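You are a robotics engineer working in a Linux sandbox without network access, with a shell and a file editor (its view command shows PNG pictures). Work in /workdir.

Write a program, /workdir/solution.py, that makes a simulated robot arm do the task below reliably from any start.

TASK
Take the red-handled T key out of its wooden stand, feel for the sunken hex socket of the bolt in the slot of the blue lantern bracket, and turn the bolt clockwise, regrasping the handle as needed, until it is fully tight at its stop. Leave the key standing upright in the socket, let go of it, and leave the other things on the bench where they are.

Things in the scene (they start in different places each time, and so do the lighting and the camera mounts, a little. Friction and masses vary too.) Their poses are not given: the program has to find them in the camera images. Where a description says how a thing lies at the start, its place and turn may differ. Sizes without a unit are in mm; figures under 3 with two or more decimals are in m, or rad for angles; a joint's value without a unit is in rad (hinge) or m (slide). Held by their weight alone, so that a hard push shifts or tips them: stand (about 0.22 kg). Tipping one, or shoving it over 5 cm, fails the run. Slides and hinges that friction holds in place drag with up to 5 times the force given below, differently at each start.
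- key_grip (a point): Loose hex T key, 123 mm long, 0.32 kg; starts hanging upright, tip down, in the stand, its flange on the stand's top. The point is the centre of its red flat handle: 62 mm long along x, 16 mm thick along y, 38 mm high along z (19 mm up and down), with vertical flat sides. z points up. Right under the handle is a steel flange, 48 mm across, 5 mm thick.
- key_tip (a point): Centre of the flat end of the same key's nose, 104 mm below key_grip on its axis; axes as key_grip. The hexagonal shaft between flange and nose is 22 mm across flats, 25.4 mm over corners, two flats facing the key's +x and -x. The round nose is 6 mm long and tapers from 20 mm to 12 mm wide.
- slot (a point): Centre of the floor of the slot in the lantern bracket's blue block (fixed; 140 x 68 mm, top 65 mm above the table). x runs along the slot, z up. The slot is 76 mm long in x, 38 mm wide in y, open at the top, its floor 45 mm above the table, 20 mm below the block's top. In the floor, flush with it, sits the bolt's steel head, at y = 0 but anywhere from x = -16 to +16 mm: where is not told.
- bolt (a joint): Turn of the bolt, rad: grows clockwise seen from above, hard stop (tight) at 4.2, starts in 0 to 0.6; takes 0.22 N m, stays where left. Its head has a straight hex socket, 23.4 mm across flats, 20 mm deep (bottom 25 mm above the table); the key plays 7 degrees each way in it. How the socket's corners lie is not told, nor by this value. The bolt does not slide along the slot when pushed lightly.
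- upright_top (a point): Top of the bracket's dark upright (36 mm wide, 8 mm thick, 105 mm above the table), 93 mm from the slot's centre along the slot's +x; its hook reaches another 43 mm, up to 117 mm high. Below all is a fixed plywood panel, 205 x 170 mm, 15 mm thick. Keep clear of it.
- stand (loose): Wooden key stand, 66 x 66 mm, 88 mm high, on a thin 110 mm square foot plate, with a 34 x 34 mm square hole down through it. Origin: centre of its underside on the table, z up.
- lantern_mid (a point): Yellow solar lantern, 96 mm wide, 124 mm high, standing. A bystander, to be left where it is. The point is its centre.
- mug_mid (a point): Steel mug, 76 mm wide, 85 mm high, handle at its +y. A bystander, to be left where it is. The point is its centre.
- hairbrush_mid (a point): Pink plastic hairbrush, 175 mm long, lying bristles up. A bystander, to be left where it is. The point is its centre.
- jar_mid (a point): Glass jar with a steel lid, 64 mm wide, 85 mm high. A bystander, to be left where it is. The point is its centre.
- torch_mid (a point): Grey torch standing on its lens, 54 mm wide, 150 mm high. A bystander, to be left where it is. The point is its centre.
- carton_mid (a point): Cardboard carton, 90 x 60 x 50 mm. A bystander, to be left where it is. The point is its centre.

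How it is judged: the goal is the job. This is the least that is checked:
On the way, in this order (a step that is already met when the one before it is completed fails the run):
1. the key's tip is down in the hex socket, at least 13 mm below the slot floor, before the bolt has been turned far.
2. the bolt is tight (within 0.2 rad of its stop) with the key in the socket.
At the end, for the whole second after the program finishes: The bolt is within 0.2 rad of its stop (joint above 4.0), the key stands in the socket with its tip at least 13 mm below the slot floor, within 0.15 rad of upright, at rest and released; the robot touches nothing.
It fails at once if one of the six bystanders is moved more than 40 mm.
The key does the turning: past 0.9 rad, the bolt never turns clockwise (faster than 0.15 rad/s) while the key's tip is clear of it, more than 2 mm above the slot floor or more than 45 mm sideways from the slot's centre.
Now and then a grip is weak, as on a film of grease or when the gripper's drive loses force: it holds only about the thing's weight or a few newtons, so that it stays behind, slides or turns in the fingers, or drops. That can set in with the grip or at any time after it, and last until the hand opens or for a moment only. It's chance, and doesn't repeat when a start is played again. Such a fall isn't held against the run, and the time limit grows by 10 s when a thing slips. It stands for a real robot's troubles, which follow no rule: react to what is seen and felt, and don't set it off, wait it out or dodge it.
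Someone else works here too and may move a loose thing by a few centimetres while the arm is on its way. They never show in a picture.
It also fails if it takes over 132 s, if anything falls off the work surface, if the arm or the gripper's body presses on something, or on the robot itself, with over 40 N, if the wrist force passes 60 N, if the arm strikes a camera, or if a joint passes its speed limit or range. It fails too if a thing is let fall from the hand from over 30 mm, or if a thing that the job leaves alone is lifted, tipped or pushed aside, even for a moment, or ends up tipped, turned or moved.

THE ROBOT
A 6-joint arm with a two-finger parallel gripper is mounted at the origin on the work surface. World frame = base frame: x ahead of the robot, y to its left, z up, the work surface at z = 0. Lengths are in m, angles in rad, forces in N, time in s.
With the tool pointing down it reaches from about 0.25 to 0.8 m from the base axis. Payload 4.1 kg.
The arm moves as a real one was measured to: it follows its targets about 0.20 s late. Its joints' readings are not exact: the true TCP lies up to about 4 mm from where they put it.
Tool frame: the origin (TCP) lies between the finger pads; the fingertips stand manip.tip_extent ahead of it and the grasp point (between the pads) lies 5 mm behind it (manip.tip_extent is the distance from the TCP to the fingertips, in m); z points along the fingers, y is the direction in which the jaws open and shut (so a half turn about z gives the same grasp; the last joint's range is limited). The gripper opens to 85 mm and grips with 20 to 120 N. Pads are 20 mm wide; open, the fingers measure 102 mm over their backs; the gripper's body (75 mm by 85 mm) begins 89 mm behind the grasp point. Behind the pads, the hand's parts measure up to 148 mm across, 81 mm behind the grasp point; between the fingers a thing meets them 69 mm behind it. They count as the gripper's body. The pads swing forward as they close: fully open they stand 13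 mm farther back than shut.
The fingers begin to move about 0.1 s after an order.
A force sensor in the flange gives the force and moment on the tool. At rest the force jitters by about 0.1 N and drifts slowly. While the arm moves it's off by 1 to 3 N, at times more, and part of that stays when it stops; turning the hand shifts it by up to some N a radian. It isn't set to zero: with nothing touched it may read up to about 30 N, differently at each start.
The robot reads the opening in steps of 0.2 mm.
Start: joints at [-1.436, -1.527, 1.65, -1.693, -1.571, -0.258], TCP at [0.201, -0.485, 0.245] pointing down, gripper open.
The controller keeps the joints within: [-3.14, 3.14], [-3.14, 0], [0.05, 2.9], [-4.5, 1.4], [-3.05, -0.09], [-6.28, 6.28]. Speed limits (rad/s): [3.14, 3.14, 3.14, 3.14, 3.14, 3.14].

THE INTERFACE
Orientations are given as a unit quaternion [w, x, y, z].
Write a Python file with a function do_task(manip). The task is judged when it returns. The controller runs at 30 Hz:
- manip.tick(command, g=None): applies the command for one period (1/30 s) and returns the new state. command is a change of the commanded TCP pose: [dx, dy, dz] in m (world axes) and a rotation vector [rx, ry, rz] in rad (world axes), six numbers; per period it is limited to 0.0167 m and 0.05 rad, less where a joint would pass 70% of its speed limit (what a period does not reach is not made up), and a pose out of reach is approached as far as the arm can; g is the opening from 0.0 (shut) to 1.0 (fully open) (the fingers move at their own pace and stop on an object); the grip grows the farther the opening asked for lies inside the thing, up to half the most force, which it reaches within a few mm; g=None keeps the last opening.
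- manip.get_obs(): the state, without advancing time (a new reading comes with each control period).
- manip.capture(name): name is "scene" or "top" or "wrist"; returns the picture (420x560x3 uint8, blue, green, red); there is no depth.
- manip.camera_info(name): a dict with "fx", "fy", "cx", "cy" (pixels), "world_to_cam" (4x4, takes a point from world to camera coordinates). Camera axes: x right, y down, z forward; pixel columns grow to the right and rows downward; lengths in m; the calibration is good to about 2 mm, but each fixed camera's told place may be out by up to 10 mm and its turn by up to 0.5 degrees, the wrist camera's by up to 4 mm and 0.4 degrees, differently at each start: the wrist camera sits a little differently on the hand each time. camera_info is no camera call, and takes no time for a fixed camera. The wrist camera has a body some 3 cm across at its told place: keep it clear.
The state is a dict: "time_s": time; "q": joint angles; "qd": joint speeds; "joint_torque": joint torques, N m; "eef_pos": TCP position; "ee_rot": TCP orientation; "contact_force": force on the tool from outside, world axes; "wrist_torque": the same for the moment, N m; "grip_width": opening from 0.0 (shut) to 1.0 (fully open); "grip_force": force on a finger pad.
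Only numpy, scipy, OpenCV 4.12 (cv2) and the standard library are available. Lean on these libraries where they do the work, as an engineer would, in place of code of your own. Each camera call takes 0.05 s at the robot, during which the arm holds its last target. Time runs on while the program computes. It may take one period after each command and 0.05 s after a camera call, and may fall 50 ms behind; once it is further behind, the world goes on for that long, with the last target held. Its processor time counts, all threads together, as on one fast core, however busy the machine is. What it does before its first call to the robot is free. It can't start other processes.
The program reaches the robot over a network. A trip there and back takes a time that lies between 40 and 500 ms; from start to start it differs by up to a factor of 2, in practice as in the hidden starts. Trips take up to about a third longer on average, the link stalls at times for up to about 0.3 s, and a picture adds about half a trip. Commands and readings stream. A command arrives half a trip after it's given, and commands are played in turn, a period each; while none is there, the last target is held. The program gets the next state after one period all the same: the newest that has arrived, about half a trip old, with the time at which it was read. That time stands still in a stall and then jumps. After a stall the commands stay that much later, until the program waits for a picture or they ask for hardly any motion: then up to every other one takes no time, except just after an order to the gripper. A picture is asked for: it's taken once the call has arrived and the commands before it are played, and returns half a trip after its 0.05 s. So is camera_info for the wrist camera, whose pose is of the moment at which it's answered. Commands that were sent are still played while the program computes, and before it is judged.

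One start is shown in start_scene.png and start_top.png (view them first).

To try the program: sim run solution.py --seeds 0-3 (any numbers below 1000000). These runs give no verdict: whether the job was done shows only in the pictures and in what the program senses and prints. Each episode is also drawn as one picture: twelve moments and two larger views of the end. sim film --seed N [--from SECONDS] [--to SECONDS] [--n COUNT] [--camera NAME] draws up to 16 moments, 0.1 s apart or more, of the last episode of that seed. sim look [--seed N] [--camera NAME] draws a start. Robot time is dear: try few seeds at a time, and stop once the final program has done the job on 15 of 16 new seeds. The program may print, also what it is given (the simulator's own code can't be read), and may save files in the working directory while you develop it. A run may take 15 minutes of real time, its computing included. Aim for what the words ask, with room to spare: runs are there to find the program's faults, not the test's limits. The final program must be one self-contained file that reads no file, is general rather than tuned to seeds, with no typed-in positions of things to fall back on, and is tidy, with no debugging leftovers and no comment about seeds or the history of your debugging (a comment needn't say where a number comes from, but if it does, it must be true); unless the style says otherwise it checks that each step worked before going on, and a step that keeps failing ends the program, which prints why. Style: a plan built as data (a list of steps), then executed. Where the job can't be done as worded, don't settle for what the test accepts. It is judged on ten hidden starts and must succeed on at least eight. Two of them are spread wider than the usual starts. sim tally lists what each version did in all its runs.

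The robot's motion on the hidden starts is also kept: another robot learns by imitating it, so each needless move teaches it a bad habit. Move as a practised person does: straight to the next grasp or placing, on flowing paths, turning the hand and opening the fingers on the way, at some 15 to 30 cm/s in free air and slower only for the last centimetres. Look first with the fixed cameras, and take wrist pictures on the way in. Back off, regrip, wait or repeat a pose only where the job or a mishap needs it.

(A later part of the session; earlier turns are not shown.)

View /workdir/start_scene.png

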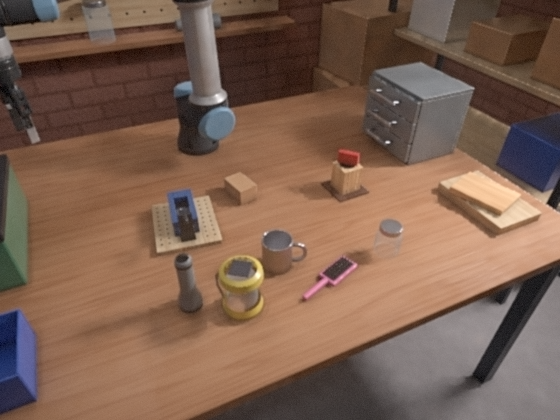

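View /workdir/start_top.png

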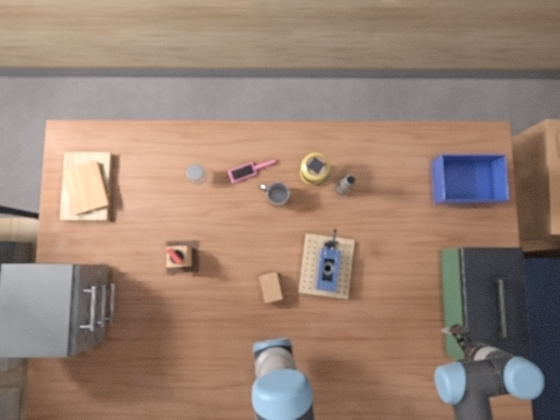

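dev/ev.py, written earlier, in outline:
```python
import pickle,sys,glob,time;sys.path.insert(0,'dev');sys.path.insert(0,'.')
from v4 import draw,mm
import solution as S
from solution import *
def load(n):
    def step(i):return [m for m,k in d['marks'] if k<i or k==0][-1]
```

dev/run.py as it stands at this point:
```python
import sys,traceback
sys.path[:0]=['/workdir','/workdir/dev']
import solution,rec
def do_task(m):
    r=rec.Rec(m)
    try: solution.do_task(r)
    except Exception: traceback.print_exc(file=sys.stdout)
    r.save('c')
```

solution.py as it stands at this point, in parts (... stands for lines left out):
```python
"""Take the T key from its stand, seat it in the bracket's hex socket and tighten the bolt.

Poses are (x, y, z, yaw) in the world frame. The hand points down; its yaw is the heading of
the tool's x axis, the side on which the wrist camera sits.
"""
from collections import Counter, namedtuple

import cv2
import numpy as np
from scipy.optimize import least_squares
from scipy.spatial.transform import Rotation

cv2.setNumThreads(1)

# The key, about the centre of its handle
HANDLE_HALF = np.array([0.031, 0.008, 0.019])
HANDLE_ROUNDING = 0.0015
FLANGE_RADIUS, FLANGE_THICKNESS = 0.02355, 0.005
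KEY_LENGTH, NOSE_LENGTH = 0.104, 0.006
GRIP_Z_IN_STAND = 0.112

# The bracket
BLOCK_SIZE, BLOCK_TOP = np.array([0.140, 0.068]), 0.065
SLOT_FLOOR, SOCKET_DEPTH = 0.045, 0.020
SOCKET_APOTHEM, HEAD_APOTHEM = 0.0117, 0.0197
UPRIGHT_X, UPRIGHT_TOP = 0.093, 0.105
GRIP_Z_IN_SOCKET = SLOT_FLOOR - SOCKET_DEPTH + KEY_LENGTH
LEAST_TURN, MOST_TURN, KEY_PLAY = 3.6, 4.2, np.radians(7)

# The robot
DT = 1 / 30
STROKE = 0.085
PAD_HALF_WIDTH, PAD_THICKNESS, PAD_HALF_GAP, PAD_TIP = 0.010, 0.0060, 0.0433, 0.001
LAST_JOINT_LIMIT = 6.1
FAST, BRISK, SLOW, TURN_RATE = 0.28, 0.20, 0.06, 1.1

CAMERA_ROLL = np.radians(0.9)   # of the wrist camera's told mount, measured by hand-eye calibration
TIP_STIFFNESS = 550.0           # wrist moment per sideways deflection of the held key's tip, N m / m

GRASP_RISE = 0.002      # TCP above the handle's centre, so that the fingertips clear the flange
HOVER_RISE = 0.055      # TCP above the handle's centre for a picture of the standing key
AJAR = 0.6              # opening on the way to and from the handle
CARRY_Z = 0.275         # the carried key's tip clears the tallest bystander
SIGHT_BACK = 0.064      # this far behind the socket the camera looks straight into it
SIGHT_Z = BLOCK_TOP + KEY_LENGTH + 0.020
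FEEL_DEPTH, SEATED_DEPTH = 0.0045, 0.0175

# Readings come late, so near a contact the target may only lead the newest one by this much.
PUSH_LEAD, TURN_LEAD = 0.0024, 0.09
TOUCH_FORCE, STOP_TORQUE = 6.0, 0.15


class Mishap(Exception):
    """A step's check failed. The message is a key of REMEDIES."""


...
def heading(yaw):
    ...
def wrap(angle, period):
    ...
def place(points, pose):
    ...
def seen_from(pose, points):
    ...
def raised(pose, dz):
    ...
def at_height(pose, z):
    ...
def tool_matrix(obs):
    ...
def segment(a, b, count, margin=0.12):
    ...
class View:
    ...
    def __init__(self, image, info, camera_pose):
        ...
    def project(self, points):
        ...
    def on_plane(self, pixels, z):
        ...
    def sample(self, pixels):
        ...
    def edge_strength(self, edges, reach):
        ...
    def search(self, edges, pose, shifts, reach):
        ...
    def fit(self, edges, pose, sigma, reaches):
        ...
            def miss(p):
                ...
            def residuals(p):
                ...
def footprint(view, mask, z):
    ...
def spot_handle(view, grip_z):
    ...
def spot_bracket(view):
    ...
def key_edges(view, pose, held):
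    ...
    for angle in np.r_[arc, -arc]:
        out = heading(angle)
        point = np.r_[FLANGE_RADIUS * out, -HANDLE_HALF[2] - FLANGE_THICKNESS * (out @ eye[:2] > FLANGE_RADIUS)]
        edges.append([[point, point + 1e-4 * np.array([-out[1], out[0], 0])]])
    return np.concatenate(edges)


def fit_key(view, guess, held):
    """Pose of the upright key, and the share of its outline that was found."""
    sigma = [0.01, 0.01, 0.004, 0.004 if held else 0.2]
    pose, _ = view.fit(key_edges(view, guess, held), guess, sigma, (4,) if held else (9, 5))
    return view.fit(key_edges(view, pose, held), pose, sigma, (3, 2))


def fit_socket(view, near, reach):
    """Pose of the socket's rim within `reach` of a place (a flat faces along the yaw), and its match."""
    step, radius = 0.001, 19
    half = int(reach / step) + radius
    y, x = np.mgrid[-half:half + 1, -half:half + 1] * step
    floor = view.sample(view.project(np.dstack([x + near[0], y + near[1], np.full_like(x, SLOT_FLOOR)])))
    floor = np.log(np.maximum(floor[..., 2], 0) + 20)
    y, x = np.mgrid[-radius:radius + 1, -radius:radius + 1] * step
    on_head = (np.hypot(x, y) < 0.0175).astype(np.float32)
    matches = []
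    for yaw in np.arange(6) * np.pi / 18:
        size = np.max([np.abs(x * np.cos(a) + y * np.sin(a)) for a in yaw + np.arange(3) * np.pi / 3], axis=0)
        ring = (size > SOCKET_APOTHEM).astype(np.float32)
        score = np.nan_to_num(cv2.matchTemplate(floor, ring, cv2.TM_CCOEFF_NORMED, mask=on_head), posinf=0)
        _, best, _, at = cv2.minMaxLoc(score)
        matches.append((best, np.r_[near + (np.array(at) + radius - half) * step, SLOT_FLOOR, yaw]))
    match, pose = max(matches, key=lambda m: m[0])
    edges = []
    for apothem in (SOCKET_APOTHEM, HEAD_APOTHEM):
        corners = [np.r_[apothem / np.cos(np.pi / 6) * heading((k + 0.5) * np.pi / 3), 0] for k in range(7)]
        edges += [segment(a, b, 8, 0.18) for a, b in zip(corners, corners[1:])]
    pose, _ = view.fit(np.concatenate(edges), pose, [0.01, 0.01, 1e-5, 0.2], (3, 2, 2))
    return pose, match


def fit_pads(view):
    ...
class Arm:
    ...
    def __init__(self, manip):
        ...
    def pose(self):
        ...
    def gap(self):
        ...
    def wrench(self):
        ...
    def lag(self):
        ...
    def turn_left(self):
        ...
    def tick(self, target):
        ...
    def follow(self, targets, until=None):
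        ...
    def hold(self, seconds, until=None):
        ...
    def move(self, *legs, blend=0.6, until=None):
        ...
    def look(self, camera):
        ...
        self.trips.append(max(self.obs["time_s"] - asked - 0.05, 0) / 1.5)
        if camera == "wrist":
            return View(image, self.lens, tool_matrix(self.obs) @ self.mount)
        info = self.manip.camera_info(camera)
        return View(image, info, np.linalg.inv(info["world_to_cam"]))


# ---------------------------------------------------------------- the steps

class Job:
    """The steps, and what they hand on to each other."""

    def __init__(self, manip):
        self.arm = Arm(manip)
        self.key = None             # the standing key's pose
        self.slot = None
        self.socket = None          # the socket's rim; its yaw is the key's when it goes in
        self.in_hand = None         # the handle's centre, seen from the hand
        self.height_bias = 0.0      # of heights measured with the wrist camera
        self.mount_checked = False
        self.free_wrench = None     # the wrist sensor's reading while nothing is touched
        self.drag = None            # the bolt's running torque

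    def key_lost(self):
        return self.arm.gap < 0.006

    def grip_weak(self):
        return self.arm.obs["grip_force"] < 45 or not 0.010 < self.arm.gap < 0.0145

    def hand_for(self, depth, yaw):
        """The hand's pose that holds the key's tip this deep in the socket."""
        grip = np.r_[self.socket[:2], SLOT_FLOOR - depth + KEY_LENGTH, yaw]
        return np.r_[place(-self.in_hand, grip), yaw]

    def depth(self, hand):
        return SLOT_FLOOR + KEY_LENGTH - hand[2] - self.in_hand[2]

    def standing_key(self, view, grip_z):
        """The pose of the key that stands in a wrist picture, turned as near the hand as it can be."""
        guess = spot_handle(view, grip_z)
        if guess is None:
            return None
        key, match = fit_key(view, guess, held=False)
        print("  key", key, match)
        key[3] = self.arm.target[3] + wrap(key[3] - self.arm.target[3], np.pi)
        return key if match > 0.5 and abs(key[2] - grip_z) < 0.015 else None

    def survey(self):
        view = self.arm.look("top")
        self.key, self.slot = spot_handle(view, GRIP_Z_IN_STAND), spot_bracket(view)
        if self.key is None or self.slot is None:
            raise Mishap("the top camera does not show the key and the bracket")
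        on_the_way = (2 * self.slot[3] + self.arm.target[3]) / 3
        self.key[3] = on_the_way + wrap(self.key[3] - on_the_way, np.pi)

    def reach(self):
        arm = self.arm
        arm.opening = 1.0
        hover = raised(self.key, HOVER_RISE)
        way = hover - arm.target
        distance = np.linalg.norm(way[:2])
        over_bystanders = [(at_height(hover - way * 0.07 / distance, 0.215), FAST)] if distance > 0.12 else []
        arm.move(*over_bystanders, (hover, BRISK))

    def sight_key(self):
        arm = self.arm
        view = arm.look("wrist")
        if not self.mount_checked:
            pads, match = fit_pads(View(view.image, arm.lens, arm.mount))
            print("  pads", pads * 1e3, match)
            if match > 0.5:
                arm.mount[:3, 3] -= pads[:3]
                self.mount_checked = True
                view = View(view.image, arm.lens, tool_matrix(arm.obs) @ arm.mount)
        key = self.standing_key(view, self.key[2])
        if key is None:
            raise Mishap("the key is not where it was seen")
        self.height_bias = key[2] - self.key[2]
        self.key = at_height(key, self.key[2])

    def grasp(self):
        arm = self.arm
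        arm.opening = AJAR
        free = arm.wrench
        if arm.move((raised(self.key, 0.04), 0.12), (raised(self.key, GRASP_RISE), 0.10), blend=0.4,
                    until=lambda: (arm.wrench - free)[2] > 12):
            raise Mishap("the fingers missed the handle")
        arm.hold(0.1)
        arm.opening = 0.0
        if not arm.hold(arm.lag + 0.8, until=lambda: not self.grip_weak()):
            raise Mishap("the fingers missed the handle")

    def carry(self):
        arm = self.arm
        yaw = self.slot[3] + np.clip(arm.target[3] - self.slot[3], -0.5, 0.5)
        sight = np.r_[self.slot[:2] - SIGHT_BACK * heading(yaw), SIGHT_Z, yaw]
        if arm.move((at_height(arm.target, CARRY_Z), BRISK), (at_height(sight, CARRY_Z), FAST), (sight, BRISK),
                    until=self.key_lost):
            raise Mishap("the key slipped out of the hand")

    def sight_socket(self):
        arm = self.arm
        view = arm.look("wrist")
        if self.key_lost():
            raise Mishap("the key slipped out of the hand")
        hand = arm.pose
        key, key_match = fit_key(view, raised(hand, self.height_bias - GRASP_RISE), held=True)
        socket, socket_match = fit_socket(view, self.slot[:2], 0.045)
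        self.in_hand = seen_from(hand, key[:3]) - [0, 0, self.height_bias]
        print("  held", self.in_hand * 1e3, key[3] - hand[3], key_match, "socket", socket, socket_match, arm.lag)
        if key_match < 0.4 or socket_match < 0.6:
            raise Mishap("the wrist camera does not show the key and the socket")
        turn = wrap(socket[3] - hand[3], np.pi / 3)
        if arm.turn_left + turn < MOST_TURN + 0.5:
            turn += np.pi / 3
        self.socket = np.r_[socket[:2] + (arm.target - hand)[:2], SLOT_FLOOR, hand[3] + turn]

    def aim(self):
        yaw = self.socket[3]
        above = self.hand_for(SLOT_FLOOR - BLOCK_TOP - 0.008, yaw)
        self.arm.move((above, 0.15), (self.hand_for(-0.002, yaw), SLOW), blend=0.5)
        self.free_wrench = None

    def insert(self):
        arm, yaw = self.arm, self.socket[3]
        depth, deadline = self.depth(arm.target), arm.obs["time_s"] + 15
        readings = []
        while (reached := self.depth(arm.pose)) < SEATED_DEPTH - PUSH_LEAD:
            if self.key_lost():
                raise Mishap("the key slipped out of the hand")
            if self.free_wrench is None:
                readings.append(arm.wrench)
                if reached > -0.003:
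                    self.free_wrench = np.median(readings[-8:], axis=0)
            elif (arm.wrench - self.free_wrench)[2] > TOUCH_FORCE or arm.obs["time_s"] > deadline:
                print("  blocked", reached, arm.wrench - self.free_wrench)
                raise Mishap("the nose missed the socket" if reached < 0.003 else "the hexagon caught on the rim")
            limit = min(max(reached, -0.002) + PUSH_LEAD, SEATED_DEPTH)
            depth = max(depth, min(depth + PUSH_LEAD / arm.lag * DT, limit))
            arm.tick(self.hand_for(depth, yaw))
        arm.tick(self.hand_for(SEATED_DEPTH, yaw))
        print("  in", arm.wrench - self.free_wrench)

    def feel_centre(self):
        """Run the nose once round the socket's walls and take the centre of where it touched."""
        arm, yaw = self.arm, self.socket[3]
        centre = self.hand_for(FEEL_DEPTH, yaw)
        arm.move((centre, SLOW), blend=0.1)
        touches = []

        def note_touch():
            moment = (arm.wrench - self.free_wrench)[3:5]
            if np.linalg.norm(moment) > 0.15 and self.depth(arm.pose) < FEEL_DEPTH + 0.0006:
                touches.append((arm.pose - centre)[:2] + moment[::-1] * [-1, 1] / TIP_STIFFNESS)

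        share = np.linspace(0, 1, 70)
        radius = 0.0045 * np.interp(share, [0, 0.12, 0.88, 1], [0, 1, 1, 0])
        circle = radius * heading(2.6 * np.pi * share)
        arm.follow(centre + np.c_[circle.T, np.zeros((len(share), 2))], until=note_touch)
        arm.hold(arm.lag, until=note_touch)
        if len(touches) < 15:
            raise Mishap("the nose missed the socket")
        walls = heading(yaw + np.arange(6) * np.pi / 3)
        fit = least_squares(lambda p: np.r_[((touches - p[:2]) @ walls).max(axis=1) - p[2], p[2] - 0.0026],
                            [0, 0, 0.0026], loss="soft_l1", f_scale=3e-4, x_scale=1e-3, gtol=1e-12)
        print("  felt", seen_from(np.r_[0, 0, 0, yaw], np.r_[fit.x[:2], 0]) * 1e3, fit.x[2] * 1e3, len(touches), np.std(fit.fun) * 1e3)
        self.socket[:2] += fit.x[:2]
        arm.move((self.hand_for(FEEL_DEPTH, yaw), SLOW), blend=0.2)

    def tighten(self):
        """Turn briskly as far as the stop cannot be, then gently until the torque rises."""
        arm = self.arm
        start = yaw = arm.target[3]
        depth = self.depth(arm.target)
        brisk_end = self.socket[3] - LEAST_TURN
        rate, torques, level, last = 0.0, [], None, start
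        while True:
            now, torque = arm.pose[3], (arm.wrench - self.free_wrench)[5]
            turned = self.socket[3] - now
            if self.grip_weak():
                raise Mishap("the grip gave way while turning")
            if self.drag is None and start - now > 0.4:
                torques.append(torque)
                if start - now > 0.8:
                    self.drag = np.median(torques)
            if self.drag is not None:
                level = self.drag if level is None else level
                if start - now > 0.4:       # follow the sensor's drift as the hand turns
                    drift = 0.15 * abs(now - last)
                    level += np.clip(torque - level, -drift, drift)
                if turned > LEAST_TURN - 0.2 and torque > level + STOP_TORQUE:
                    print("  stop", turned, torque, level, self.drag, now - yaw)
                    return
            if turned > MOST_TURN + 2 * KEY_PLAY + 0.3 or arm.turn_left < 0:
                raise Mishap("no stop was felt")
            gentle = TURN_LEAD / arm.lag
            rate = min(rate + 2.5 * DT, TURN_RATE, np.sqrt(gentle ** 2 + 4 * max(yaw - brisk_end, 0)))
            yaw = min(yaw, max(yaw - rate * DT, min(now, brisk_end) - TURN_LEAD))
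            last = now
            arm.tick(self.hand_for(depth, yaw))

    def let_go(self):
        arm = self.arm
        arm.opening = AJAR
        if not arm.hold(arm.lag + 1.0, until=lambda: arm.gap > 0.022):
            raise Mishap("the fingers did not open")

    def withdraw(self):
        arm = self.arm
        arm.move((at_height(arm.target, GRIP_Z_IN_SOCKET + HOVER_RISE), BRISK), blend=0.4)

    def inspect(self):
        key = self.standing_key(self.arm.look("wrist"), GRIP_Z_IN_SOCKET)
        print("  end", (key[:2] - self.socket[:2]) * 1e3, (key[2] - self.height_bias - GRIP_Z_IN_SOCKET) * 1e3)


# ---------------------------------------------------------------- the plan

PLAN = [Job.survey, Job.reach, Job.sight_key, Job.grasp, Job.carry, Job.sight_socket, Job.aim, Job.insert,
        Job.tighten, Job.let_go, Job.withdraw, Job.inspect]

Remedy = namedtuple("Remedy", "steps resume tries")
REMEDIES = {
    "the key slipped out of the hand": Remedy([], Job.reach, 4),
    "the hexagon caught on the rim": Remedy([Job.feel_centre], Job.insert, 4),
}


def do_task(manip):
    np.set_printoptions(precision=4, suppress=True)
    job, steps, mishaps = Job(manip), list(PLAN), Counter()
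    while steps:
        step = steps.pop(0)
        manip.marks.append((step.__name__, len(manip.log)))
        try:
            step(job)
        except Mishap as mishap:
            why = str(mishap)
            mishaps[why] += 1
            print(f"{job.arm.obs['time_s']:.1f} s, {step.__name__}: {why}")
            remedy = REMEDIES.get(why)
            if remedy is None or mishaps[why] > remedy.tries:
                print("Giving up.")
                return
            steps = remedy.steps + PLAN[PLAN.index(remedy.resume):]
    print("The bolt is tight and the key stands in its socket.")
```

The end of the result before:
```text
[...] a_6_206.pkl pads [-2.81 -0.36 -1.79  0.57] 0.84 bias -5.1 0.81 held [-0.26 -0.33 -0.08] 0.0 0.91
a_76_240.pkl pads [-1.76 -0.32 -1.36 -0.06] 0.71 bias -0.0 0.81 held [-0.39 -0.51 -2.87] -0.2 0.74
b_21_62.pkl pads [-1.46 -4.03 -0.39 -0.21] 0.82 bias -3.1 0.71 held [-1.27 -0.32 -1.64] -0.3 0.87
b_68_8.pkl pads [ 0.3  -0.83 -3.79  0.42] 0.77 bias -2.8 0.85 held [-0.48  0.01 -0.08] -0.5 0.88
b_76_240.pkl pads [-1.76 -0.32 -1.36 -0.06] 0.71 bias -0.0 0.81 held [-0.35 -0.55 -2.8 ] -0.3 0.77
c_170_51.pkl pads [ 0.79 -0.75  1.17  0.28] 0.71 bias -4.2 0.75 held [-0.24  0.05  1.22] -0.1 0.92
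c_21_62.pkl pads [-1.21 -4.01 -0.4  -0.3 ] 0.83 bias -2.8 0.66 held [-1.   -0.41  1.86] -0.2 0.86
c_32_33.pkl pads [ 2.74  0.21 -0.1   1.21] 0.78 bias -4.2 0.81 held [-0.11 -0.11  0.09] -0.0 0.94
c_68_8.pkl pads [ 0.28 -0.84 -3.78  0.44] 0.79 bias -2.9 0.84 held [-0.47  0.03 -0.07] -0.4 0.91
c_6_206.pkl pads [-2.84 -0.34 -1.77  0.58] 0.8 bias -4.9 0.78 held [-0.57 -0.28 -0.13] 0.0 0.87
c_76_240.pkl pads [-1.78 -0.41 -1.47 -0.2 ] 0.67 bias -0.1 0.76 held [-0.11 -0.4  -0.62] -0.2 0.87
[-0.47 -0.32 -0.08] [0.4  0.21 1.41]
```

```bash
cd /workdir; cat > dev/ev2.py <<'E'
from ev import *
rows=[]
for n in ['a_76_240','c_76_240','c_21_62','c_68_8','c_170_51','c_32_33','c_6_206']:
    d,info,X,P=load('dev/runs/%s.pkl'%n)
    pads,q=fit_pads(View(P['sight_key'][0]['im'],info,X));X[:3,3]-=pads[:3];row=[]
    for st,held in(('sight_key',False),('sight_socket',True)):
        p=P[st][-1];v=View(p['im'],info,tool_matrix(p['o'])@X);h=hand(p['o'])
        k,kq=fit_key(v,raised(h,-.004) if held else spot_handle(v,.112),held);m,f,r,w=v.dbg
        for pt in([-.031,0,.019],[.031,0,-.019],[0,.024,-.019]):
            c=v.project(place(np.array(pt),k));s=12;A=np.array([[s,0,150-s*c[0]],[0,s,110-s*c[1]]]);im=cv2.warpAffine(p['im'],A,(300,220),flags=cv2.INTER_CUBIC)
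            for a,b in zip(m,f):cv2.circle(im,tuple(np.rint(A@np.r_[a,1]).astype(int)),2,(0,255,0),-1);cv2.circle(im,tuple(np.rint(A@np.r_[b,1]).astype(int)),2,(0,255,255),-1)
            row.append(im)
    rows.append(np.hstack(row))
cv2.imwrite('dev/a.png',np.vstack(rows))
E
python3 dev/ev2.py
```

View /workdir/dev/a.png

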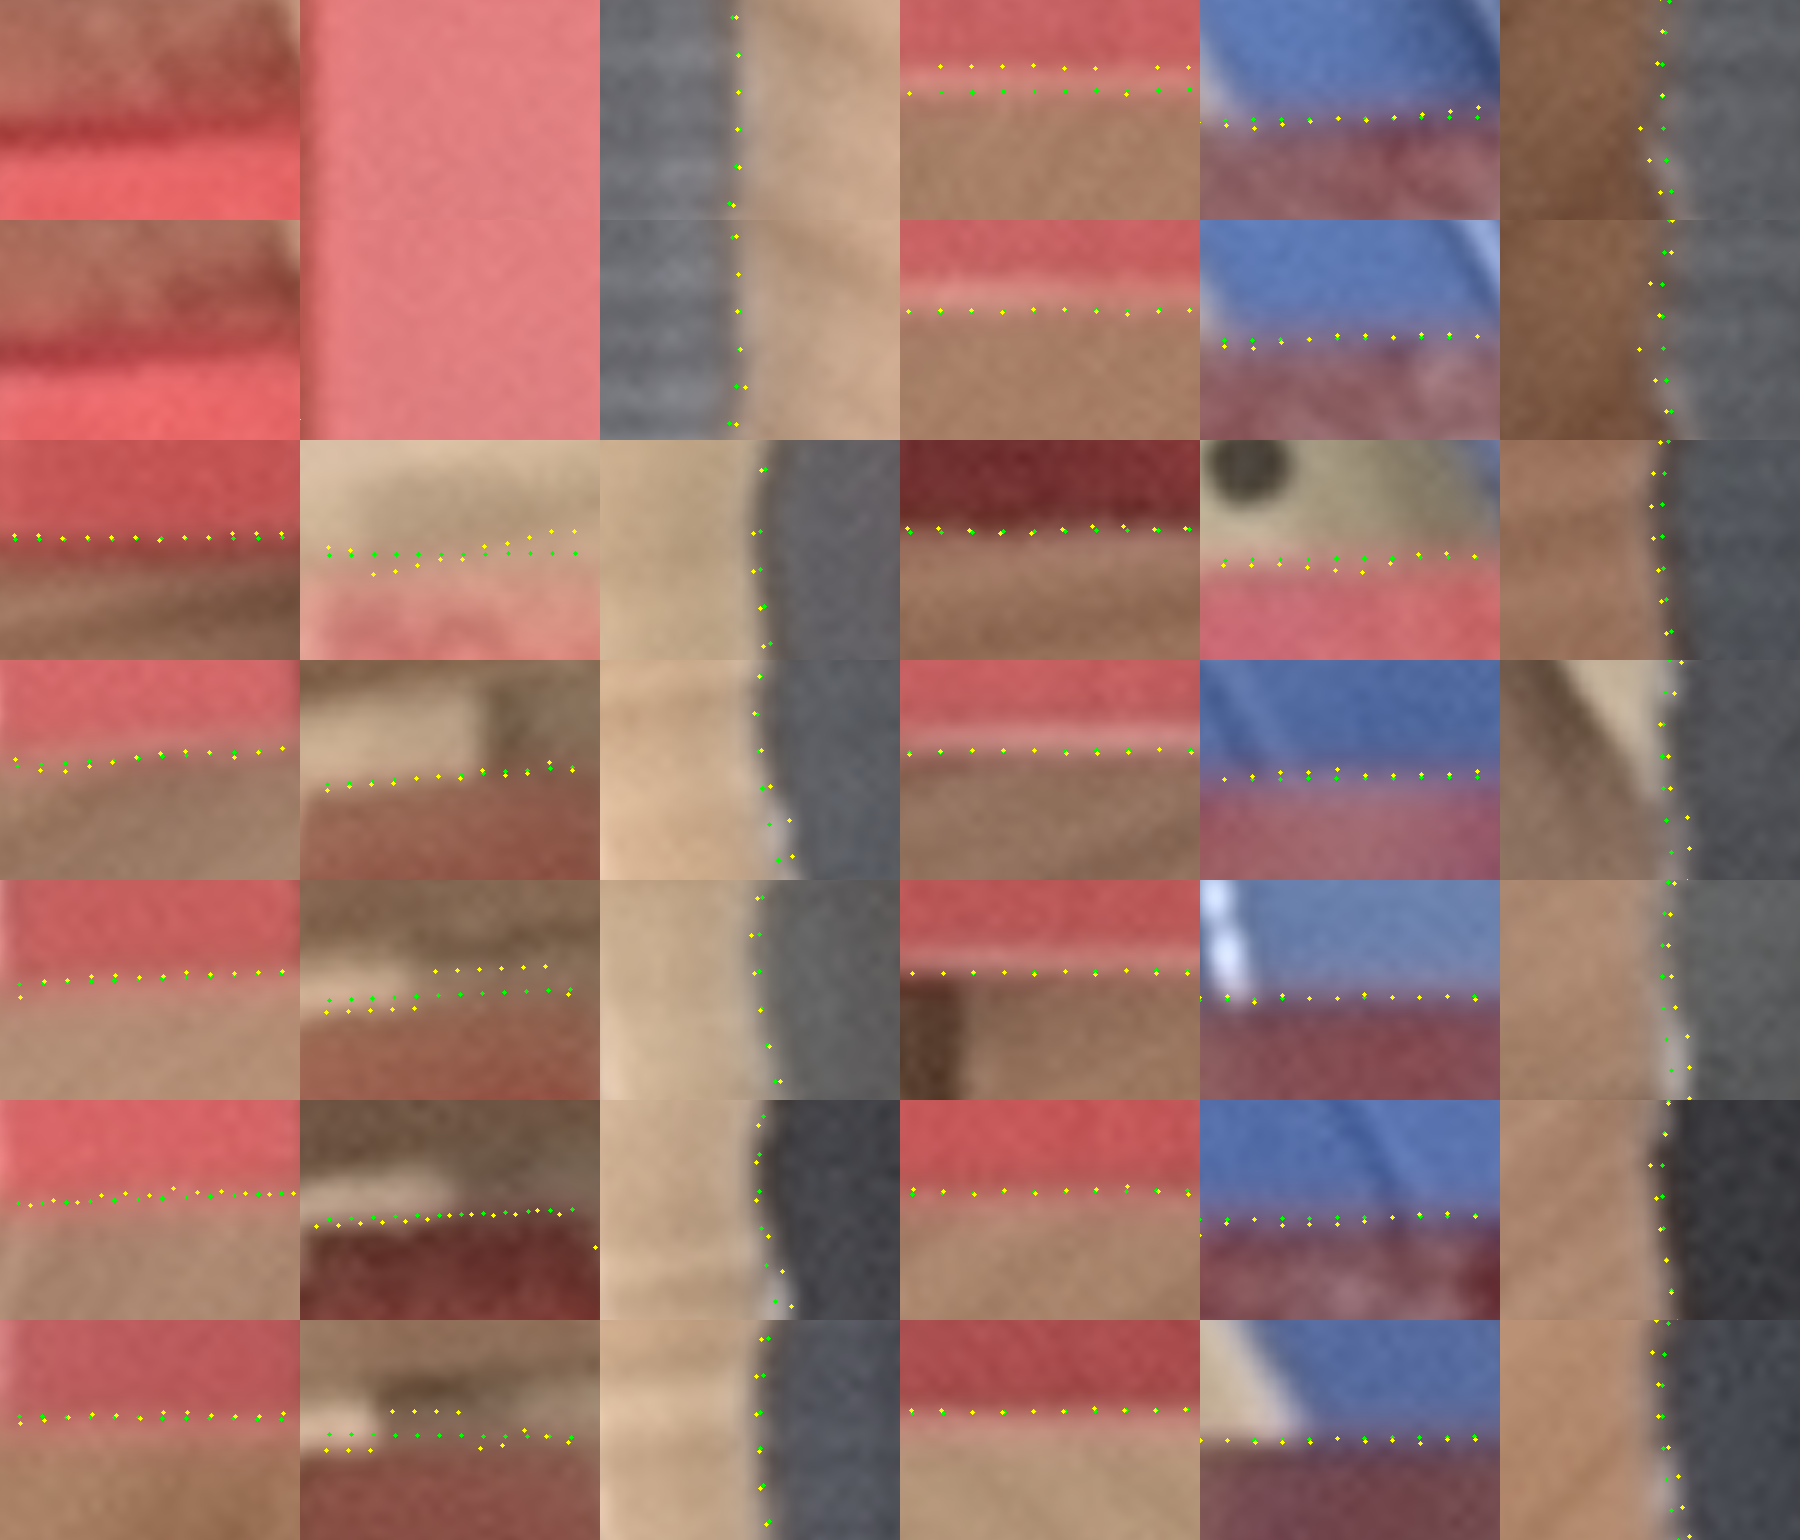

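```bash
cd /workdir; python3 - <<'E'
s=open('solution.py').read()
def rep(a,b):
    global s
    assert s.count(a)==1,a
    s=s.replace(a,b)
def between(a,b,new):
    global s
    i=s.index(a);j=s.index(b,i) if b else len(s);s=s[:i]+new+s[j:]
rep("HANDLE_ROUNDING = 0.0015","HANDLE_ROUNDING = 0.0022")
rep("0.02355","0.0234")
rep("0.0433, 0.001","0.0433, 0.0")
rep("PUSH_LEAD, TURN_LEAD = 0.0024, 0.09","PUSH_LEAD, TURN_LEAD = 0.0024, 0.085")
rep("FEEL_DEPTH, SEATED_DEPTH = 0.0045, 0.0175","FEEL_DEPTH, SEATED_DEPTH = 0.0045, 0.018")
rep("AJAR = 0.6              # opening on the way to and from the handle\n","")
between("def fit_key","def fit_socket",'''def fit_key(view, guess, held, height_sigma=0.004):
    """Pose of the upright key, and the share of its outline that was found."""
    sigma = [0.01, 0.01, height_sigma, 0.004 if held else 0.2]
    pose, _ = view.fit(key_edges(view, guess, held), guess, sigma, (9, 5))
    return view.fit(key_edges(view, pose, held), pose, sigma, (3, 2))


''')
between("# ---------------------------------------------------------------- the steps",None,'''# ---------------------------------------------------------------- the steps

class StopDetector:
    """Tells the bolt's stop from its drag.

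    The wrist sensor is quiet, but its offset is a sinusoid of the hand's yaw. The last joint's
    torque has no offset, but it is noisy and feels the hand's inertia. Both have to rise.
    """

    def __init__(self):
        self.running = []       # yaw, wrist torque and joint torque while the bolt turned
        self.recent = deque(maxlen=3)

    @property
    def drag(self):
        return np.median(self.running, axis=0)[2]

    def note(self, yaw, obs, bolt_turning):
        self.recent.append((yaw, obs["wrist_torque"][2], obs["joint_torque"][5]))
        if bolt_turning:
            self.running.append(self.recent[-1])

    def at_stop(self):
        yaw, wrist, _ = self.recent[-1]
        past = np.array([row for row in self.running if abs(row[0] - yaw) > 0.15])
        if len(past) < 20:
            return False
        weights = np.linalg.lstsq(np.c_[np.ones(len(past)), heading(past[:, 0]).T], past[:, 1])[0]
        return (wrist > weights @ np.r_[1, heading(yaw)] + STOP_TORQUE
                and np.mean(self.recent, axis=0)[2] > self.drag + STOP_TORQUE / 2)


class Job:
    """The steps, and what they hand on to each other."""

    def __init__(self, manip):
        self.arm = Arm(manip)
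        self.key = None             # the standing key's pose
        self.slot = None
        self.socket = None          # the socket's rim; its yaw is the key's when it went in
        self.in_hand = None         # the handle's centre, seen from the hand
        self.squeeze = None         # the grip force when in_hand was last known
        self.height_bias = 0.0      # of heights measured with the wrist camera
        self.mount_checked = False
        self.free_wrench = None     # the wrist sensor's reading while nothing is touched
        self.stop = StopDetector()

    def key_lost(self):
        return self.arm.gap < 0.006

    def key_shifted(self):
        return abs(self.arm.obs["grip_force"] - self.squeeze) > 3.5

    def grip_firm(self):
        return self.arm.obs["grip_force"] > 50 and 0.010 < self.arm.gap < 0.0145

    def hand_for(self, depth, yaw):
        """The hand's pose that holds the key's tip this deep in the socket."""
        grip = np.r_[self.socket[:2], SLOT_FLOOR - depth + KEY_LENGTH, yaw]
        return np.r_[place(-self.in_hand, grip), yaw]

    def depth(self, hand):
        return SLOT_FLOOR + KEY_LENGTH - hand[2] - self.in_hand[2]

    def sight_pose(self):
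        yaw = self.slot[3] + np.clip(self.arm.target[3] - self.slot[3], -0.5, 0.5)
        return np.r_[self.slot[:2] - SIGHT_BACK * heading(yaw), SIGHT_Z, yaw]

    def standing_key(self, view, grip_z):
        """The key that stands at this height in a wrist picture, its yaw the one nearer the hand's."""
        guess = spot_handle(view, grip_z)
        if guess is None:
            return None
        key, match = fit_key(view, guess, held=False)
        print("  key", key, match)
        key[3] = self.arm.target[3] + wrap(key[3] - self.arm.target[3], np.pi)
        return key if match > 0.5 and abs(key[2] - self.height_bias - grip_z) < 0.009 else None

    def survey(self):
        view = self.arm.look("top")
        self.key, self.slot = spot_handle(view, GRIP_Z_IN_STAND), spot_bracket(view)
        if self.key is None or self.slot is None:
            raise Mishap("the top camera does not show the key and the bracket")
        on_the_way = (2 * self.slot[3] + self.arm.target[3]) / 3
        self.key[3] = on_the_way + wrap(self.key[3] - on_the_way, np.pi)

    def reach(self):
        arm = self.arm
        arm.opening = 1.0
        hover = raised(self.key, HOVER_RISE)
        way = hover - arm.target
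        distance = np.linalg.norm(way[:2])
        over_bystanders = [(at_height(hover - way * 0.07 / distance, 0.215), FAST)] if distance > 0.12 else []
        arm.move(*over_bystanders, (hover, BRISK))

    def sight_key(self):
        arm = self.arm
        view = arm.look("wrist")
        if not self.mount_checked:
            pads, match = fit_pads(View(view.image, arm.lens, arm.mount))
            print("  pads", pads * 1e3, match)
            if match > 0.5:
                arm.mount[:3, 3] -= pads[:3]
                self.mount_checked = True
                view = View(view.image, arm.lens, tool_matrix(arm.obs) @ arm.mount)
        key = self.standing_key(view, self.key[2])
        if key is None:
            raise Mishap("the key is not where it was")
        print("  moved", (key - self.key) * 1e3)
        self.height_bias = (key[2] - self.key[2]) / 2       # the other half is the fit's own scatter
        self.key = at_height(key, self.key[2])

    def grasp(self):
        arm = self.arm
        free = arm.wrench
        if arm.move((raised(self.key, 0.04), 0.12), (raised(self.key, GRASP_RISE), 0.10), blend=0.4,
                    until=lambda: (arm.wrench - free)[2] > 12):
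            raise Mishap("the fingers did not get a firm grip")
        arm.opening = 0.0
        if not arm.hold(arm.lag + 1.0, until=self.grip_firm):
            raise Mishap("the fingers did not get a firm grip")
        arm.hold(2 * DT)
        self.in_hand, self.squeeze = np.array([0, 0, -GRASP_RISE]), arm.obs["grip_force"]

    def carry(self):
        arm, sight = self.arm, self.sight_pose()
        if arm.move((at_height(arm.target, CARRY_Z), BRISK), (at_height(sight, CARRY_Z), FAST), (sight, BRISK),
                    until=self.key_lost):
            raise Mishap("the key slipped out of the hand")

    def held_key(self, view):
        """The handle's centre seen from the hand: at its known height, unless the key has slid."""
        hand = self.arm.pose
        expected = raised(np.r_[place(self.in_hand, hand), hand[3]], self.height_bias)
        key, match = fit_key(view, expected, held=True)
        print("  free", (seen_from(expected, key[:3])) * 1e3, match, self.arm.obs["grip_force"] - self.squeeze)
        if match > 0.6 and abs(key[2] - expected[2]) < 0.004 and not self.key_shifted():
            key, match = fit_key(view, expected, held=True, height_sigma=1e-5)
        else:
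            guesses = [raised(expected, -slide) for slide in (0.008, 0.016, 0.024)] + [spot_handle(view, expected[2])]
            fits = [fit_key(view, np.r_[guess[:3], hand[3]], held=True) for guess in guesses if guess is not None]
            key, match = max([(key, match)] + fits, key=lambda fit: fit[1])
        print("  held", (seen_from(hand, key[:3]) - [0, 0, self.height_bias]) * 1e3, match)
        return seen_from(hand, key[:3]) - [0, 0, self.height_bias] if match > 0.4 else None

    def sight_socket(self):
        arm = self.arm
        view = arm.look("wrist")
        if self.key_lost():
            raise Mishap("the key slipped out of the hand")
        hand, in_hand = arm.pose, self.held_key(view)
        socket, match = fit_socket(view, self.slot[:2], 0.045)
        print("  socket", socket, match, arm.lag)
        if in_hand is None or match < 0.65:
            raise Mishap("the wrist camera does not show the key and the socket")
        self.in_hand, self.squeeze = in_hand, arm.obs["grip_force"]
        turn = wrap(socket[3] - hand[3], np.pi / 3)
        if arm.turn_left + turn < MOST_TURN + 0.5:
            turn += np.pi / 3
        self.socket = np.r_[socket[:2] + (arm.target - hand)[:2], SLOT_FLOOR, hand[3] + turn]

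    def aim(self):
        arm, yaw = self.arm, self.socket[3]
        above = self.hand_for(SLOT_FLOOR - BLOCK_TOP - 0.008, yaw)
        legs = [(above, 0.15), (self.hand_for(-0.002, yaw), SLOW)]
        if arm.target[2] < above[2]:
            legs.insert(0, (at_height(arm.target, above[2] + 0.01), 0.1))
        self.free_wrench = None
        if arm.move(*legs, blend=0.5, until=self.key_shifted):
            raise Mishap("the key slipped out of the hand" if self.key_lost() else "the key shifted in the fingers")

    def insert(self):
        arm, yaw = self.arm, self.socket[3]
        depth, deadline = self.depth(arm.target), arm.obs["time_s"] + 15
        readings = []
        while (reached := self.depth(arm.pose)) < SEATED_DEPTH - PUSH_LEAD:
            if self.key_lost():
                raise Mishap("the key slipped out of the hand")
            if self.free_wrench is None:
                readings.append(arm.wrench)
                if reached > -0.003:
                    self.free_wrench = np.median(readings[-8:], axis=0)
            elif (arm.wrench - self.free_wrench)[2] > TOUCH_FORCE:
                print("  blocked", reached, arm.wrench - self.free_wrench)
                if abs(reached - NOSE_LENGTH) > 0.0035:
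                    raise Mishap("the key does not go in")
                self.in_hand[2] += reached - NOSE_LENGTH + 0.0005
                raise Mishap("the hexagon caught on the rim")
            if arm.obs["time_s"] > deadline:
                raise Mishap("the key does not go in")
            limit = min(max(reached, -0.002) + PUSH_LEAD, SEATED_DEPTH)
            depth = max(depth, min(depth + PUSH_LEAD / arm.lag * DT, limit))
            arm.tick(self.hand_for(depth, yaw))
        print("  in", arm.wrench - self.free_wrench)

    def feel_centre(self):
        """Run the nose once round the socket's walls and take the centre of where it touched."""
        arm, yaw = self.arm, self.socket[3]
        centre = self.hand_for(FEEL_DEPTH, yaw)
        arm.move((centre, SLOW), blend=0.1)
        touches = []

        def note_touch():
            moment = (arm.wrench - self.free_wrench)[3:5]
            if np.linalg.norm(moment) > 0.15 and self.depth(arm.pose) < FEEL_DEPTH + 0.0006:
                touches.append((arm.pose - centre)[:2] + moment[::-1] * [-1, 1] / TIP_STIFFNESS)

        share = np.linspace(0, 1, 70)
        radius = 0.0045 * np.interp(share, [0, 0.12, 0.88, 1], [0, 1, 1, 0])
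        circle = radius * heading(2.6 * np.pi * share)
        arm.follow(centre + np.c_[circle.T, np.zeros((len(share), 2))], until=note_touch)
        arm.hold(arm.lag / 2, until=note_touch)
        if len(touches) < 15:
            raise Mishap("the key does not go in")
        walls = heading(yaw + np.arange(6) * np.pi / 3)
        fit = least_squares(lambda p: np.r_[((touches - p[:2]) @ walls).max(axis=1) - p[2], p[2] - 0.0024],
                            [0, 0, 0.0024], loss="soft_l1", f_scale=3e-4, x_scale=1e-3, gtol=1e-12)
        print("  felt", seen_from(np.r_[0, 0, 0, yaw], np.r_[fit.x[:2], 0]) * 1e3, fit.x[2] * 1e3, len(touches), np.std(fit.fun) * 1e3)
        self.socket[:2] += fit.x[:2]
        arm.move((self.hand_for(FEEL_DEPTH, yaw), SLOW), blend=0.2)

    def back_off(self):
        arm = self.arm
        if arm.move((at_height(arm.target, SIGHT_Z + 0.01), 0.1), (raised(self.sight_pose(), 0.01), 0.15),
                    blend=0.3, until=self.key_lost):
            raise Mishap("the key slipped out of the hand")

    def tighten(self):
        """Turn briskly as far as the stop cannot be, then gently until the torque rises."""
        arm = self.arm
        start = yaw = arm.target[3]
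        brisk_end = self.socket[3] - LEAST_TURN
        rate = 0.0
        while True:
            now = arm.pose[3]
            turned = self.socket[3] - now
            if not self.grip_firm() or arm.turn_left < 0:
                raise Mishap("the handle needs a new grip")
            self.stop.note(now, arm.obs, bolt_turning=start - now > 0.45)
            if turned > LEAST_TURN - 0.2 and self.stop.at_stop():
                print("  stop", turned, self.stop.drag, now - yaw)
                return
            if turned > MOST_TURN + 2 * KEY_PLAY + 0.3:
                raise Mishap("no stop was felt")
            gentle = TURN_LEAD / arm.lag
            rate = min(rate + 2.5 * DT, TURN_RATE, np.sqrt(gentle ** 2 + 4 * max(yaw - brisk_end, 0)))
            yaw = min(yaw, max(yaw - rate * DT, min(now, brisk_end) - TURN_LEAD))
            arm.tick(self.hand_for(SEATED_DEPTH, yaw))

    def let_go(self):
        arm = self.arm
        arm.opening = 1.0
        if not arm.hold(arm.lag + 1.0, until=lambda: arm.gap > 0.022):
            raise Mishap("the fingers did not open")

    def withdraw(self):
        arm = self.arm
        arm.move((at_height(arm.target, max(arm.target[2], GRIP_Z_IN_SOCKET + HOVER_RISE)), BRISK), blend=0.4)

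    def inspect(self):
        key = self.standing_key(self.arm.look("wrist"), GRIP_Z_IN_SOCKET)
        if key is None or np.linalg.norm(key[:2] - self.socket[:2]) > 0.012:
            raise Mishap("the key does not stand in the socket")
        print("  end", (key[:2] - self.socket[:2]) * 1e3, (key[2] - self.height_bias - GRIP_Z_IN_SOCKET) * 1e3)
        self.key = np.r_[self.socket[:2], GRIP_Z_IN_SOCKET, key[3]]

    def make_room_to_turn(self):
        """Take the handle half a turn back if the last joint could not finish the job from here."""
        if self.arm.turn_left < MOST_TURN + 0.5 - (self.socket[3] - self.arm.target[3]):
            self.key[3] += np.pi
            self.socket[3] += np.pi


# ---------------------------------------------------------------- the plan

PLAN = [Job.survey, Job.reach, Job.sight_key, Job.grasp, Job.carry, Job.sight_socket, Job.aim, Job.insert,
        Job.tighten, Job.let_go, Job.withdraw, Job.inspect]

# For each mishap, what to do the first, second, ... time: extra steps, then where the plan resumes.
Remedy = namedtuple("Remedy", "steps resume")
GRASP_AGAIN = Remedy([], Job.reach)
FEEL = Remedy([Job.feel_centre], Job.insert)
LOOK_AGAIN = Remedy([Job.back_off], Job.sight_socket)
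REGRIP = Remedy([Job.let_go, Job.withdraw, Job.inspect, Job.make_room_to_turn, Job.grasp], Job.tighten)
REMEDIES = {
    "the top camera does not show the key and the bracket": [Remedy([], Job.survey)] * 2,
    "the fingers did not get a firm grip": [GRASP_AGAIN] * 3,
    "the key slipped out of the hand": [GRASP_AGAIN] * 4,
    "the key shifted in the fingers": [LOOK_AGAIN] * 3,
    "the wrist camera does not show the key and the socket": [LOOK_AGAIN] * 2,
    "the hexagon caught on the rim": [FEEL, FEEL, LOOK_AGAIN, FEEL, FEEL],
    "the key does not go in": [LOOK_AGAIN] * 3,
    "the handle needs a new grip": [REGRIP] * 4,
    "no stop was felt": [REGRIP],
}


def do_task(manip):
    np.set_printoptions(precision=4, suppress=True)
    job, steps, mishaps = Job(manip), list(PLAN), Counter()
    while steps:
        step = steps.pop(0)
        manip.marks.append((step.__name__, len(manip.log)))
        try:
            step(job)
        except Mishap as mishap:
            why = str(mishap)
            print(f"{job.arm.obs['time_s']:.1f} s, {step.__name__}: {why}")
            remedies = REMEDIES.get(why, [])[mishaps[why]:]
            if not remedies:
                print("Giving up.")
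                return
            mishaps[why] += 1
            steps = remedies[0].steps + PLAN[PLAN.index(remedies[0].resume):]
    print("The bolt is tight and the key stands in its socket.")
''')
rep("import Counter, namedtuple","import Counter, deque, namedtuple")
rep("TOUCH_FORCE, STOP_TORQUE = 6.0, 0.15","TOUCH_FORCE, STOP_TORQUE = 6.0, 0.13")
open('solution.py','w').write(s)
E
python3 dev/ev.py a c; sed -i "s/r.save('c')/r.save('d')/" dev/run.py; sim run dev/run.py --seeds 5-12 | grep -v drawn
```

```text
a_21_62.pkl pads [-1.42 -4.05  0.57 -0.17] 0.78 bias -0.8 0.67 held [-1.08 -0.31  1.22] -0.5 0.81
a_68_8.pkl pads [ 0.3  -0.82 -2.82  0.45] 0.78 bias -0.4 0.86 held [-0.05  0.06 -0.35] -0.6 0.9
a_6_206.pkl pads [-2.76 -0.26  0.04  0.68] 0.74 bias -1.3 0.77 held [ 0.06 -0.23 -0.98] -0.0 0.82
a_76_240.pkl pads [-1.74  0.07 -2.73  0.63] 0.79 bias 0.1 0.81 held [ 0.33  0.1  -1.27] -0.3 0.79
c_170_51.pkl pads [ 0.5  -0.77  2.01  0.63] 0.76 bias -1.6 0.76 held [0.43 0.04 0.61] -0.1 0.94
c_21_62.pkl pads [-1.35 -4.03  0.77 -0.18] 0.81 bias -0.2 0.64 held [-0.36 -0.43  1.69] -0.4 0.85
c_32_33.pkl pads [2.98 0.24 0.83 0.95] 0.82 bias -2.3 0.81 held [-0.01 -0.06  0.16] -0.1 0.94
c_68_8.pkl pads [ 0.28 -0.8  -2.83  0.5 ] 0.78 bias -0.6 0.84 held [-0.03  0.07 -0.22] -0.6 0.94
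c_6_206.pkl pads [-2.82 -1.06  3.79 -0.82] 0.66 bias 2.2 0.78 held [-0.17 -1.01 -0.55] -0.1 0.86
c_76_240.pkl pads [-1.75 -0.18 -3.85  0.19] 0.76 bias -0.8 0.78 held [-0.11 -0.38 -3.41] -0.2 0.82
[-0.04 -0.15 -0.28] [0.39 0.32 1.36]
seed 5: ran (25.79 s, 0.12 s of it while the program computed)
  peaks (forces smoothed over 0.04 s; joint_speed as a share of its limit): {'wrist_N': 5.91, 'joint_speed': 0.35}
  printed:
      pads [ 2.9759  0.2439  0.8263 16.5179] 0.82
      key [ 0.5071 -0.2547  0.1097 -1.1444] 0.8050847457627118
      moved [ 3.7443 -4.3173 -2.251  27.8072]
      free [ 0.1505 -0.0348 -0.7924] 0.9230769230769231 -0.6760525703430176
      held [ 0.3722  0.0052 -2.0027] 0.9358974358974359
      socket [0.5639 0.1051 0.045  0.7932] 0.8378006815910339 0.5344666666666665
      in [-0.3447 -0.0726  0.4286 -0.0051  0.0305  0.0152]
      stop 3.9775236022830436 0.877373895317967 0.07821823775921288
      key [ 0.5634  0.1045  0.1302 -0.9169] 0.8305084745762712
      end [-0.5898 -0.6193] 2.295408735499438
    The bolt is tight and the key stands in its socket.
    /workdir/dev/runs/d_32_33.pkl
seed 6: ran (27.41 s, 0.05 s of it while the program computed)
  peaks (forces smoothed over 0.04 s; joint_speed as a share of its limit): {'wrist_N': 5.78, 'joint_speed': 0.35}
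  printed:
      pads [-0.1661  0.1744 -2.8115 15.9588] 0.73
      key [ 0.4585  0.2991  0.1128 -0.7875] 0.8389830508474576
      moved [ 4.9605  7.2278  0.8047 22.2394]
      free [-0.0806 -0.043  -2.1628] 0.9230769230769231 -0.7045841217041016
      held [ 0.3143  0.0843 -2.0014] 0.8333333333333334
      socket [ 0.4856 -0.2582  0.045   0.8059] 0.897970974445343 0.5177333333333334
      in [-0.0335 -0.0723  0.1727 -0.198  -0.0509  0.0091]
      stop 3.979797377015781 0.701928584257719 0.07247200288956712
      key [ 0.4852 -0.259   0.1323 -0.8849] 0.8898305084745762
      end [-0.5166 -0.6318] 2.940813747915827
    The bolt is tight and the key stands in its socket.
    /workdir/dev/runs/d_74_21.pkl
seed 7: ran (25.6 s, 0.1 s of it while the program computed)
  peaks (forces smoothed over 0.04 s; joint_speed as a share of its limit): {'wrist_N': 7.12, 'joint_speed': 0.35}
  printed:
      pads [-0.3556 -1.9655 -1.5597  4.4839] 0.81
      key [ 0.3926 -0.172   0.1119 -0.0019] 0.8728813559322034
      moved [  1.472    0.3183  -0.1326 -50.6692]
      free [-0.8168 -0.2945 -0.34  ] 0.8461538461538461 -0.9071338176727295
      held [-0.6416 -0.2632 -2.0017] 0.8589743589743589
      socket [0.5529 0.223  0.045  0.4962] 0.894119918346405 0.5233333333333333
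      in [ 0.591  -0.5187 -0.1583 -0.021   0.0017 -0.0088]
      stop 4.074848748110884 0.42395495256838334 0.06821210074066286
      key [ 0.5531  0.223   0.1323 -0.3292] 0.7372881355932204
      end [-0.0177 -0.0681] 3.326970930401185
    The bolt is tight and the key stands in its socket.
    /workdir/dev/runs/d_40_15.pkl
seed 8: ran (28.27 s, 0.12 s of it while the program computed)
  peaks (forces smoothed over 0.04 s; joint_speed as a share of its limit): {'wrist_N': 6.94, 'joint_speed': 0.35}
  printed:
      pads [ -0.9044  -3.0014  -5.6796 -12.9288] 0.65
      key [ 0.499   0.1541  0.1076 -0.7311] 0.9152542372881356
      moved [ 2.1961  7.218  -4.4466 -8.6996]
      free [ 0.0437 -1.0477 -2.4321] 0.8717948717948718 -0.6508326530456543
      held [ 0.614  -0.905  -2.0041] 0.6538461538461539
      socket [ 0.4598 -0.1609  0.045   0.3061] 0.8838281035423279 0.5177999999999996
      in [ 0.1216  0.3615 -0.0078 -0.0036 -0.0045 -0.0028]
      stop 4.231766794730865 0.9573532839877581 0.08253999238159437
      key [ 0.4602 -0.1608  0.1247  1.4914] 0.7711864406779662
      end [0.2137 0.2999] -2.0306690353641965
    The bolt is tight and the key stands in its socket.
    /workdir/dev/runs/d_3_122.pkl
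seed 9: ran (28.98 s, 0.12 s of it while the program computed)
  peaks (forces smoothed over 0.04 s; joint_speed as a share of its limit): {'wrist_N': 6.08, 'joint_speed': 0.35}
  printed:
      pads [-0.1684  0.9505 -1.6975 15.9674] 0.78
      key [ 0.5332 -0.2998  0.1119 -0.5315] 0.864406779661017
      moved [ -4.4815 -11.5704  -0.1317  65.7689]
      free [-0.9438  0.1085 -4.8592] 0.9358974358974359 4.667894383710518
      held [-0.9438  0.1085 -6.8592] 0.9358974358974359
      socket [0.4428 0.3165 0.045  0.2508] 0.8467230796813965 0.6622666666666668
      in [-0.6713 -0.1427  0.6571 -0.0412  0.1826  0.0079]
      stop 3.9375069950022756 0.42128246143327425 0.07128504473329755
      key [ 0.4415  0.3169  0.1325 -1.4749] 0.8220338983050848
      end [-1.4547  0.2903] 3.56143228848832
    The bolt is tight and the key stands in its socket.
    /workdir/dev/runs/d_75_105.pkl
seed 10: ran (31.07 s, 0.06 s of it while the program computed)
  peaks (forces smoothed over 0.04 s; joint_speed as a share of its limit): {'wrist_N': 7.83, 'joint_speed': 0.35}
  printed:
      pads [-1.6413 -3.9524  3.2132 -2.867 ] 0.79
      key [0.5007 0.1531 0.1115 0.5586] 0.788135593220339
      moved [  4.0109  -4.6604  -0.5452 -20.4172]
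      free [-0.9716 -0.3515  1.2258] 0.8589743589743589 -0.7055926322937012
      held [-1.5007 -0.4868 -1.9967] 0.7692307692307693
      socket [ 0.4303 -0.3175  0.045   0.5456] 0.8901596069335938 0.5511333333333335
      blocked 0.006278437118109402 [-1.2898  1.04    6.6636  0.365   0.3256 -0.0044]
    15.1 s, insert: the hexagon caught on the rim
      felt [-0.9    -0.5146  0.    ] 2.110295483900353 59 0.2277197476087252
      in [-0.8281  0.2135 -0.0984  0.0159  0.0028 -0.0147]
      stop 3.903902962031144 0.873514919995 0.08131596153198117
      key [ 0.4317 -0.3174  0.1334 -0.0362] 0.7372881355932204
      end [1.8209 1.0585] 4.699021307986412
    The bolt is tight and the key stands in its socket.
    /workdir/dev/runs/d_49_145.pkl
seed 11: ran (27.35 s, 0.07 s of it while the program computed)
  peaks (forces smoothed over 0.04 s; joint_speed as a share of its limit): {'wrist_N': 6.34, 'joint_speed': 0.35}
  printed:
      pads [-3.3697  0.5302  0.4168 14.653 ] 0.89
      key [ 0.4446  0.309   0.1095 -0.5006] 0.8389830508474576
      moved [14.6916  5.0222 -2.5023 78.5264]
      free [ 0.121  -0.2388 -1.2898] 0.9230769230769231 -0.7268857955932617
      held [ 0.4854 -0.1826 -2.0034] 0.8333333333333334
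      socket [ 0.3979 -0.2641  0.045   0.8607] 0.9006398320198059 0.5066666666666666
      in [-0.4575 -0.337  -0.0028 -0.0017 -0.003   0.002 ]
      stop 4.024906813818057 1.0291038128485193 0.07615630129800266
      key [ 0.3979 -0.2627  0.1319 -0.8759] 0.7372881355932204
      end [-0.0613  1.608 ] 4.143674820330428
    The bolt is tight and the key stands in its socket.
    /workdir/dev/runs/d_112_87.pkl
seed 12: ran (27.26 s, 0.11 s of it while the program computed)
  peaks (forces smoothed over 0.04 s; joint_speed as a share of its limit): {'wrist_N': 6.22, 'joint_speed': 0.35}
  printed:
      pads [ 1.0412 -1.2969 -2.7221  4.107 ] 0.82
      key [ 0.5129 -0.1691  0.1114 -0.9198] 0.8220338983050848
      moved [  4.4182 -11.7272  -0.5588 -35.8358]
      free [-0.2859  0.0263 -1.0622] 0.9487179487179487 -0.6960010528564453
      held [-0.0312  0.0595 -2.0032] 0.8461538461538461
      socket [0.5604 0.1412 0.045  0.4185] 0.8562031388282776 0.5566666666666669
      in [ 0.1891  0.2719  0.1055 -0.0316  0.0203  0.024 ]
      stop 4.1876306666555685 0.9261335636984346 0.07904880784449375
      key [ 0.5597  0.1412  0.1317 -1.5189] 0.8389830508474576
      end [-0.8881 -0.008 ] 2.9500423496781614
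    The bolt is tight and the key stands in its socket.
    /workdir/dev/runs/d_61_48.pkl
8 run
```

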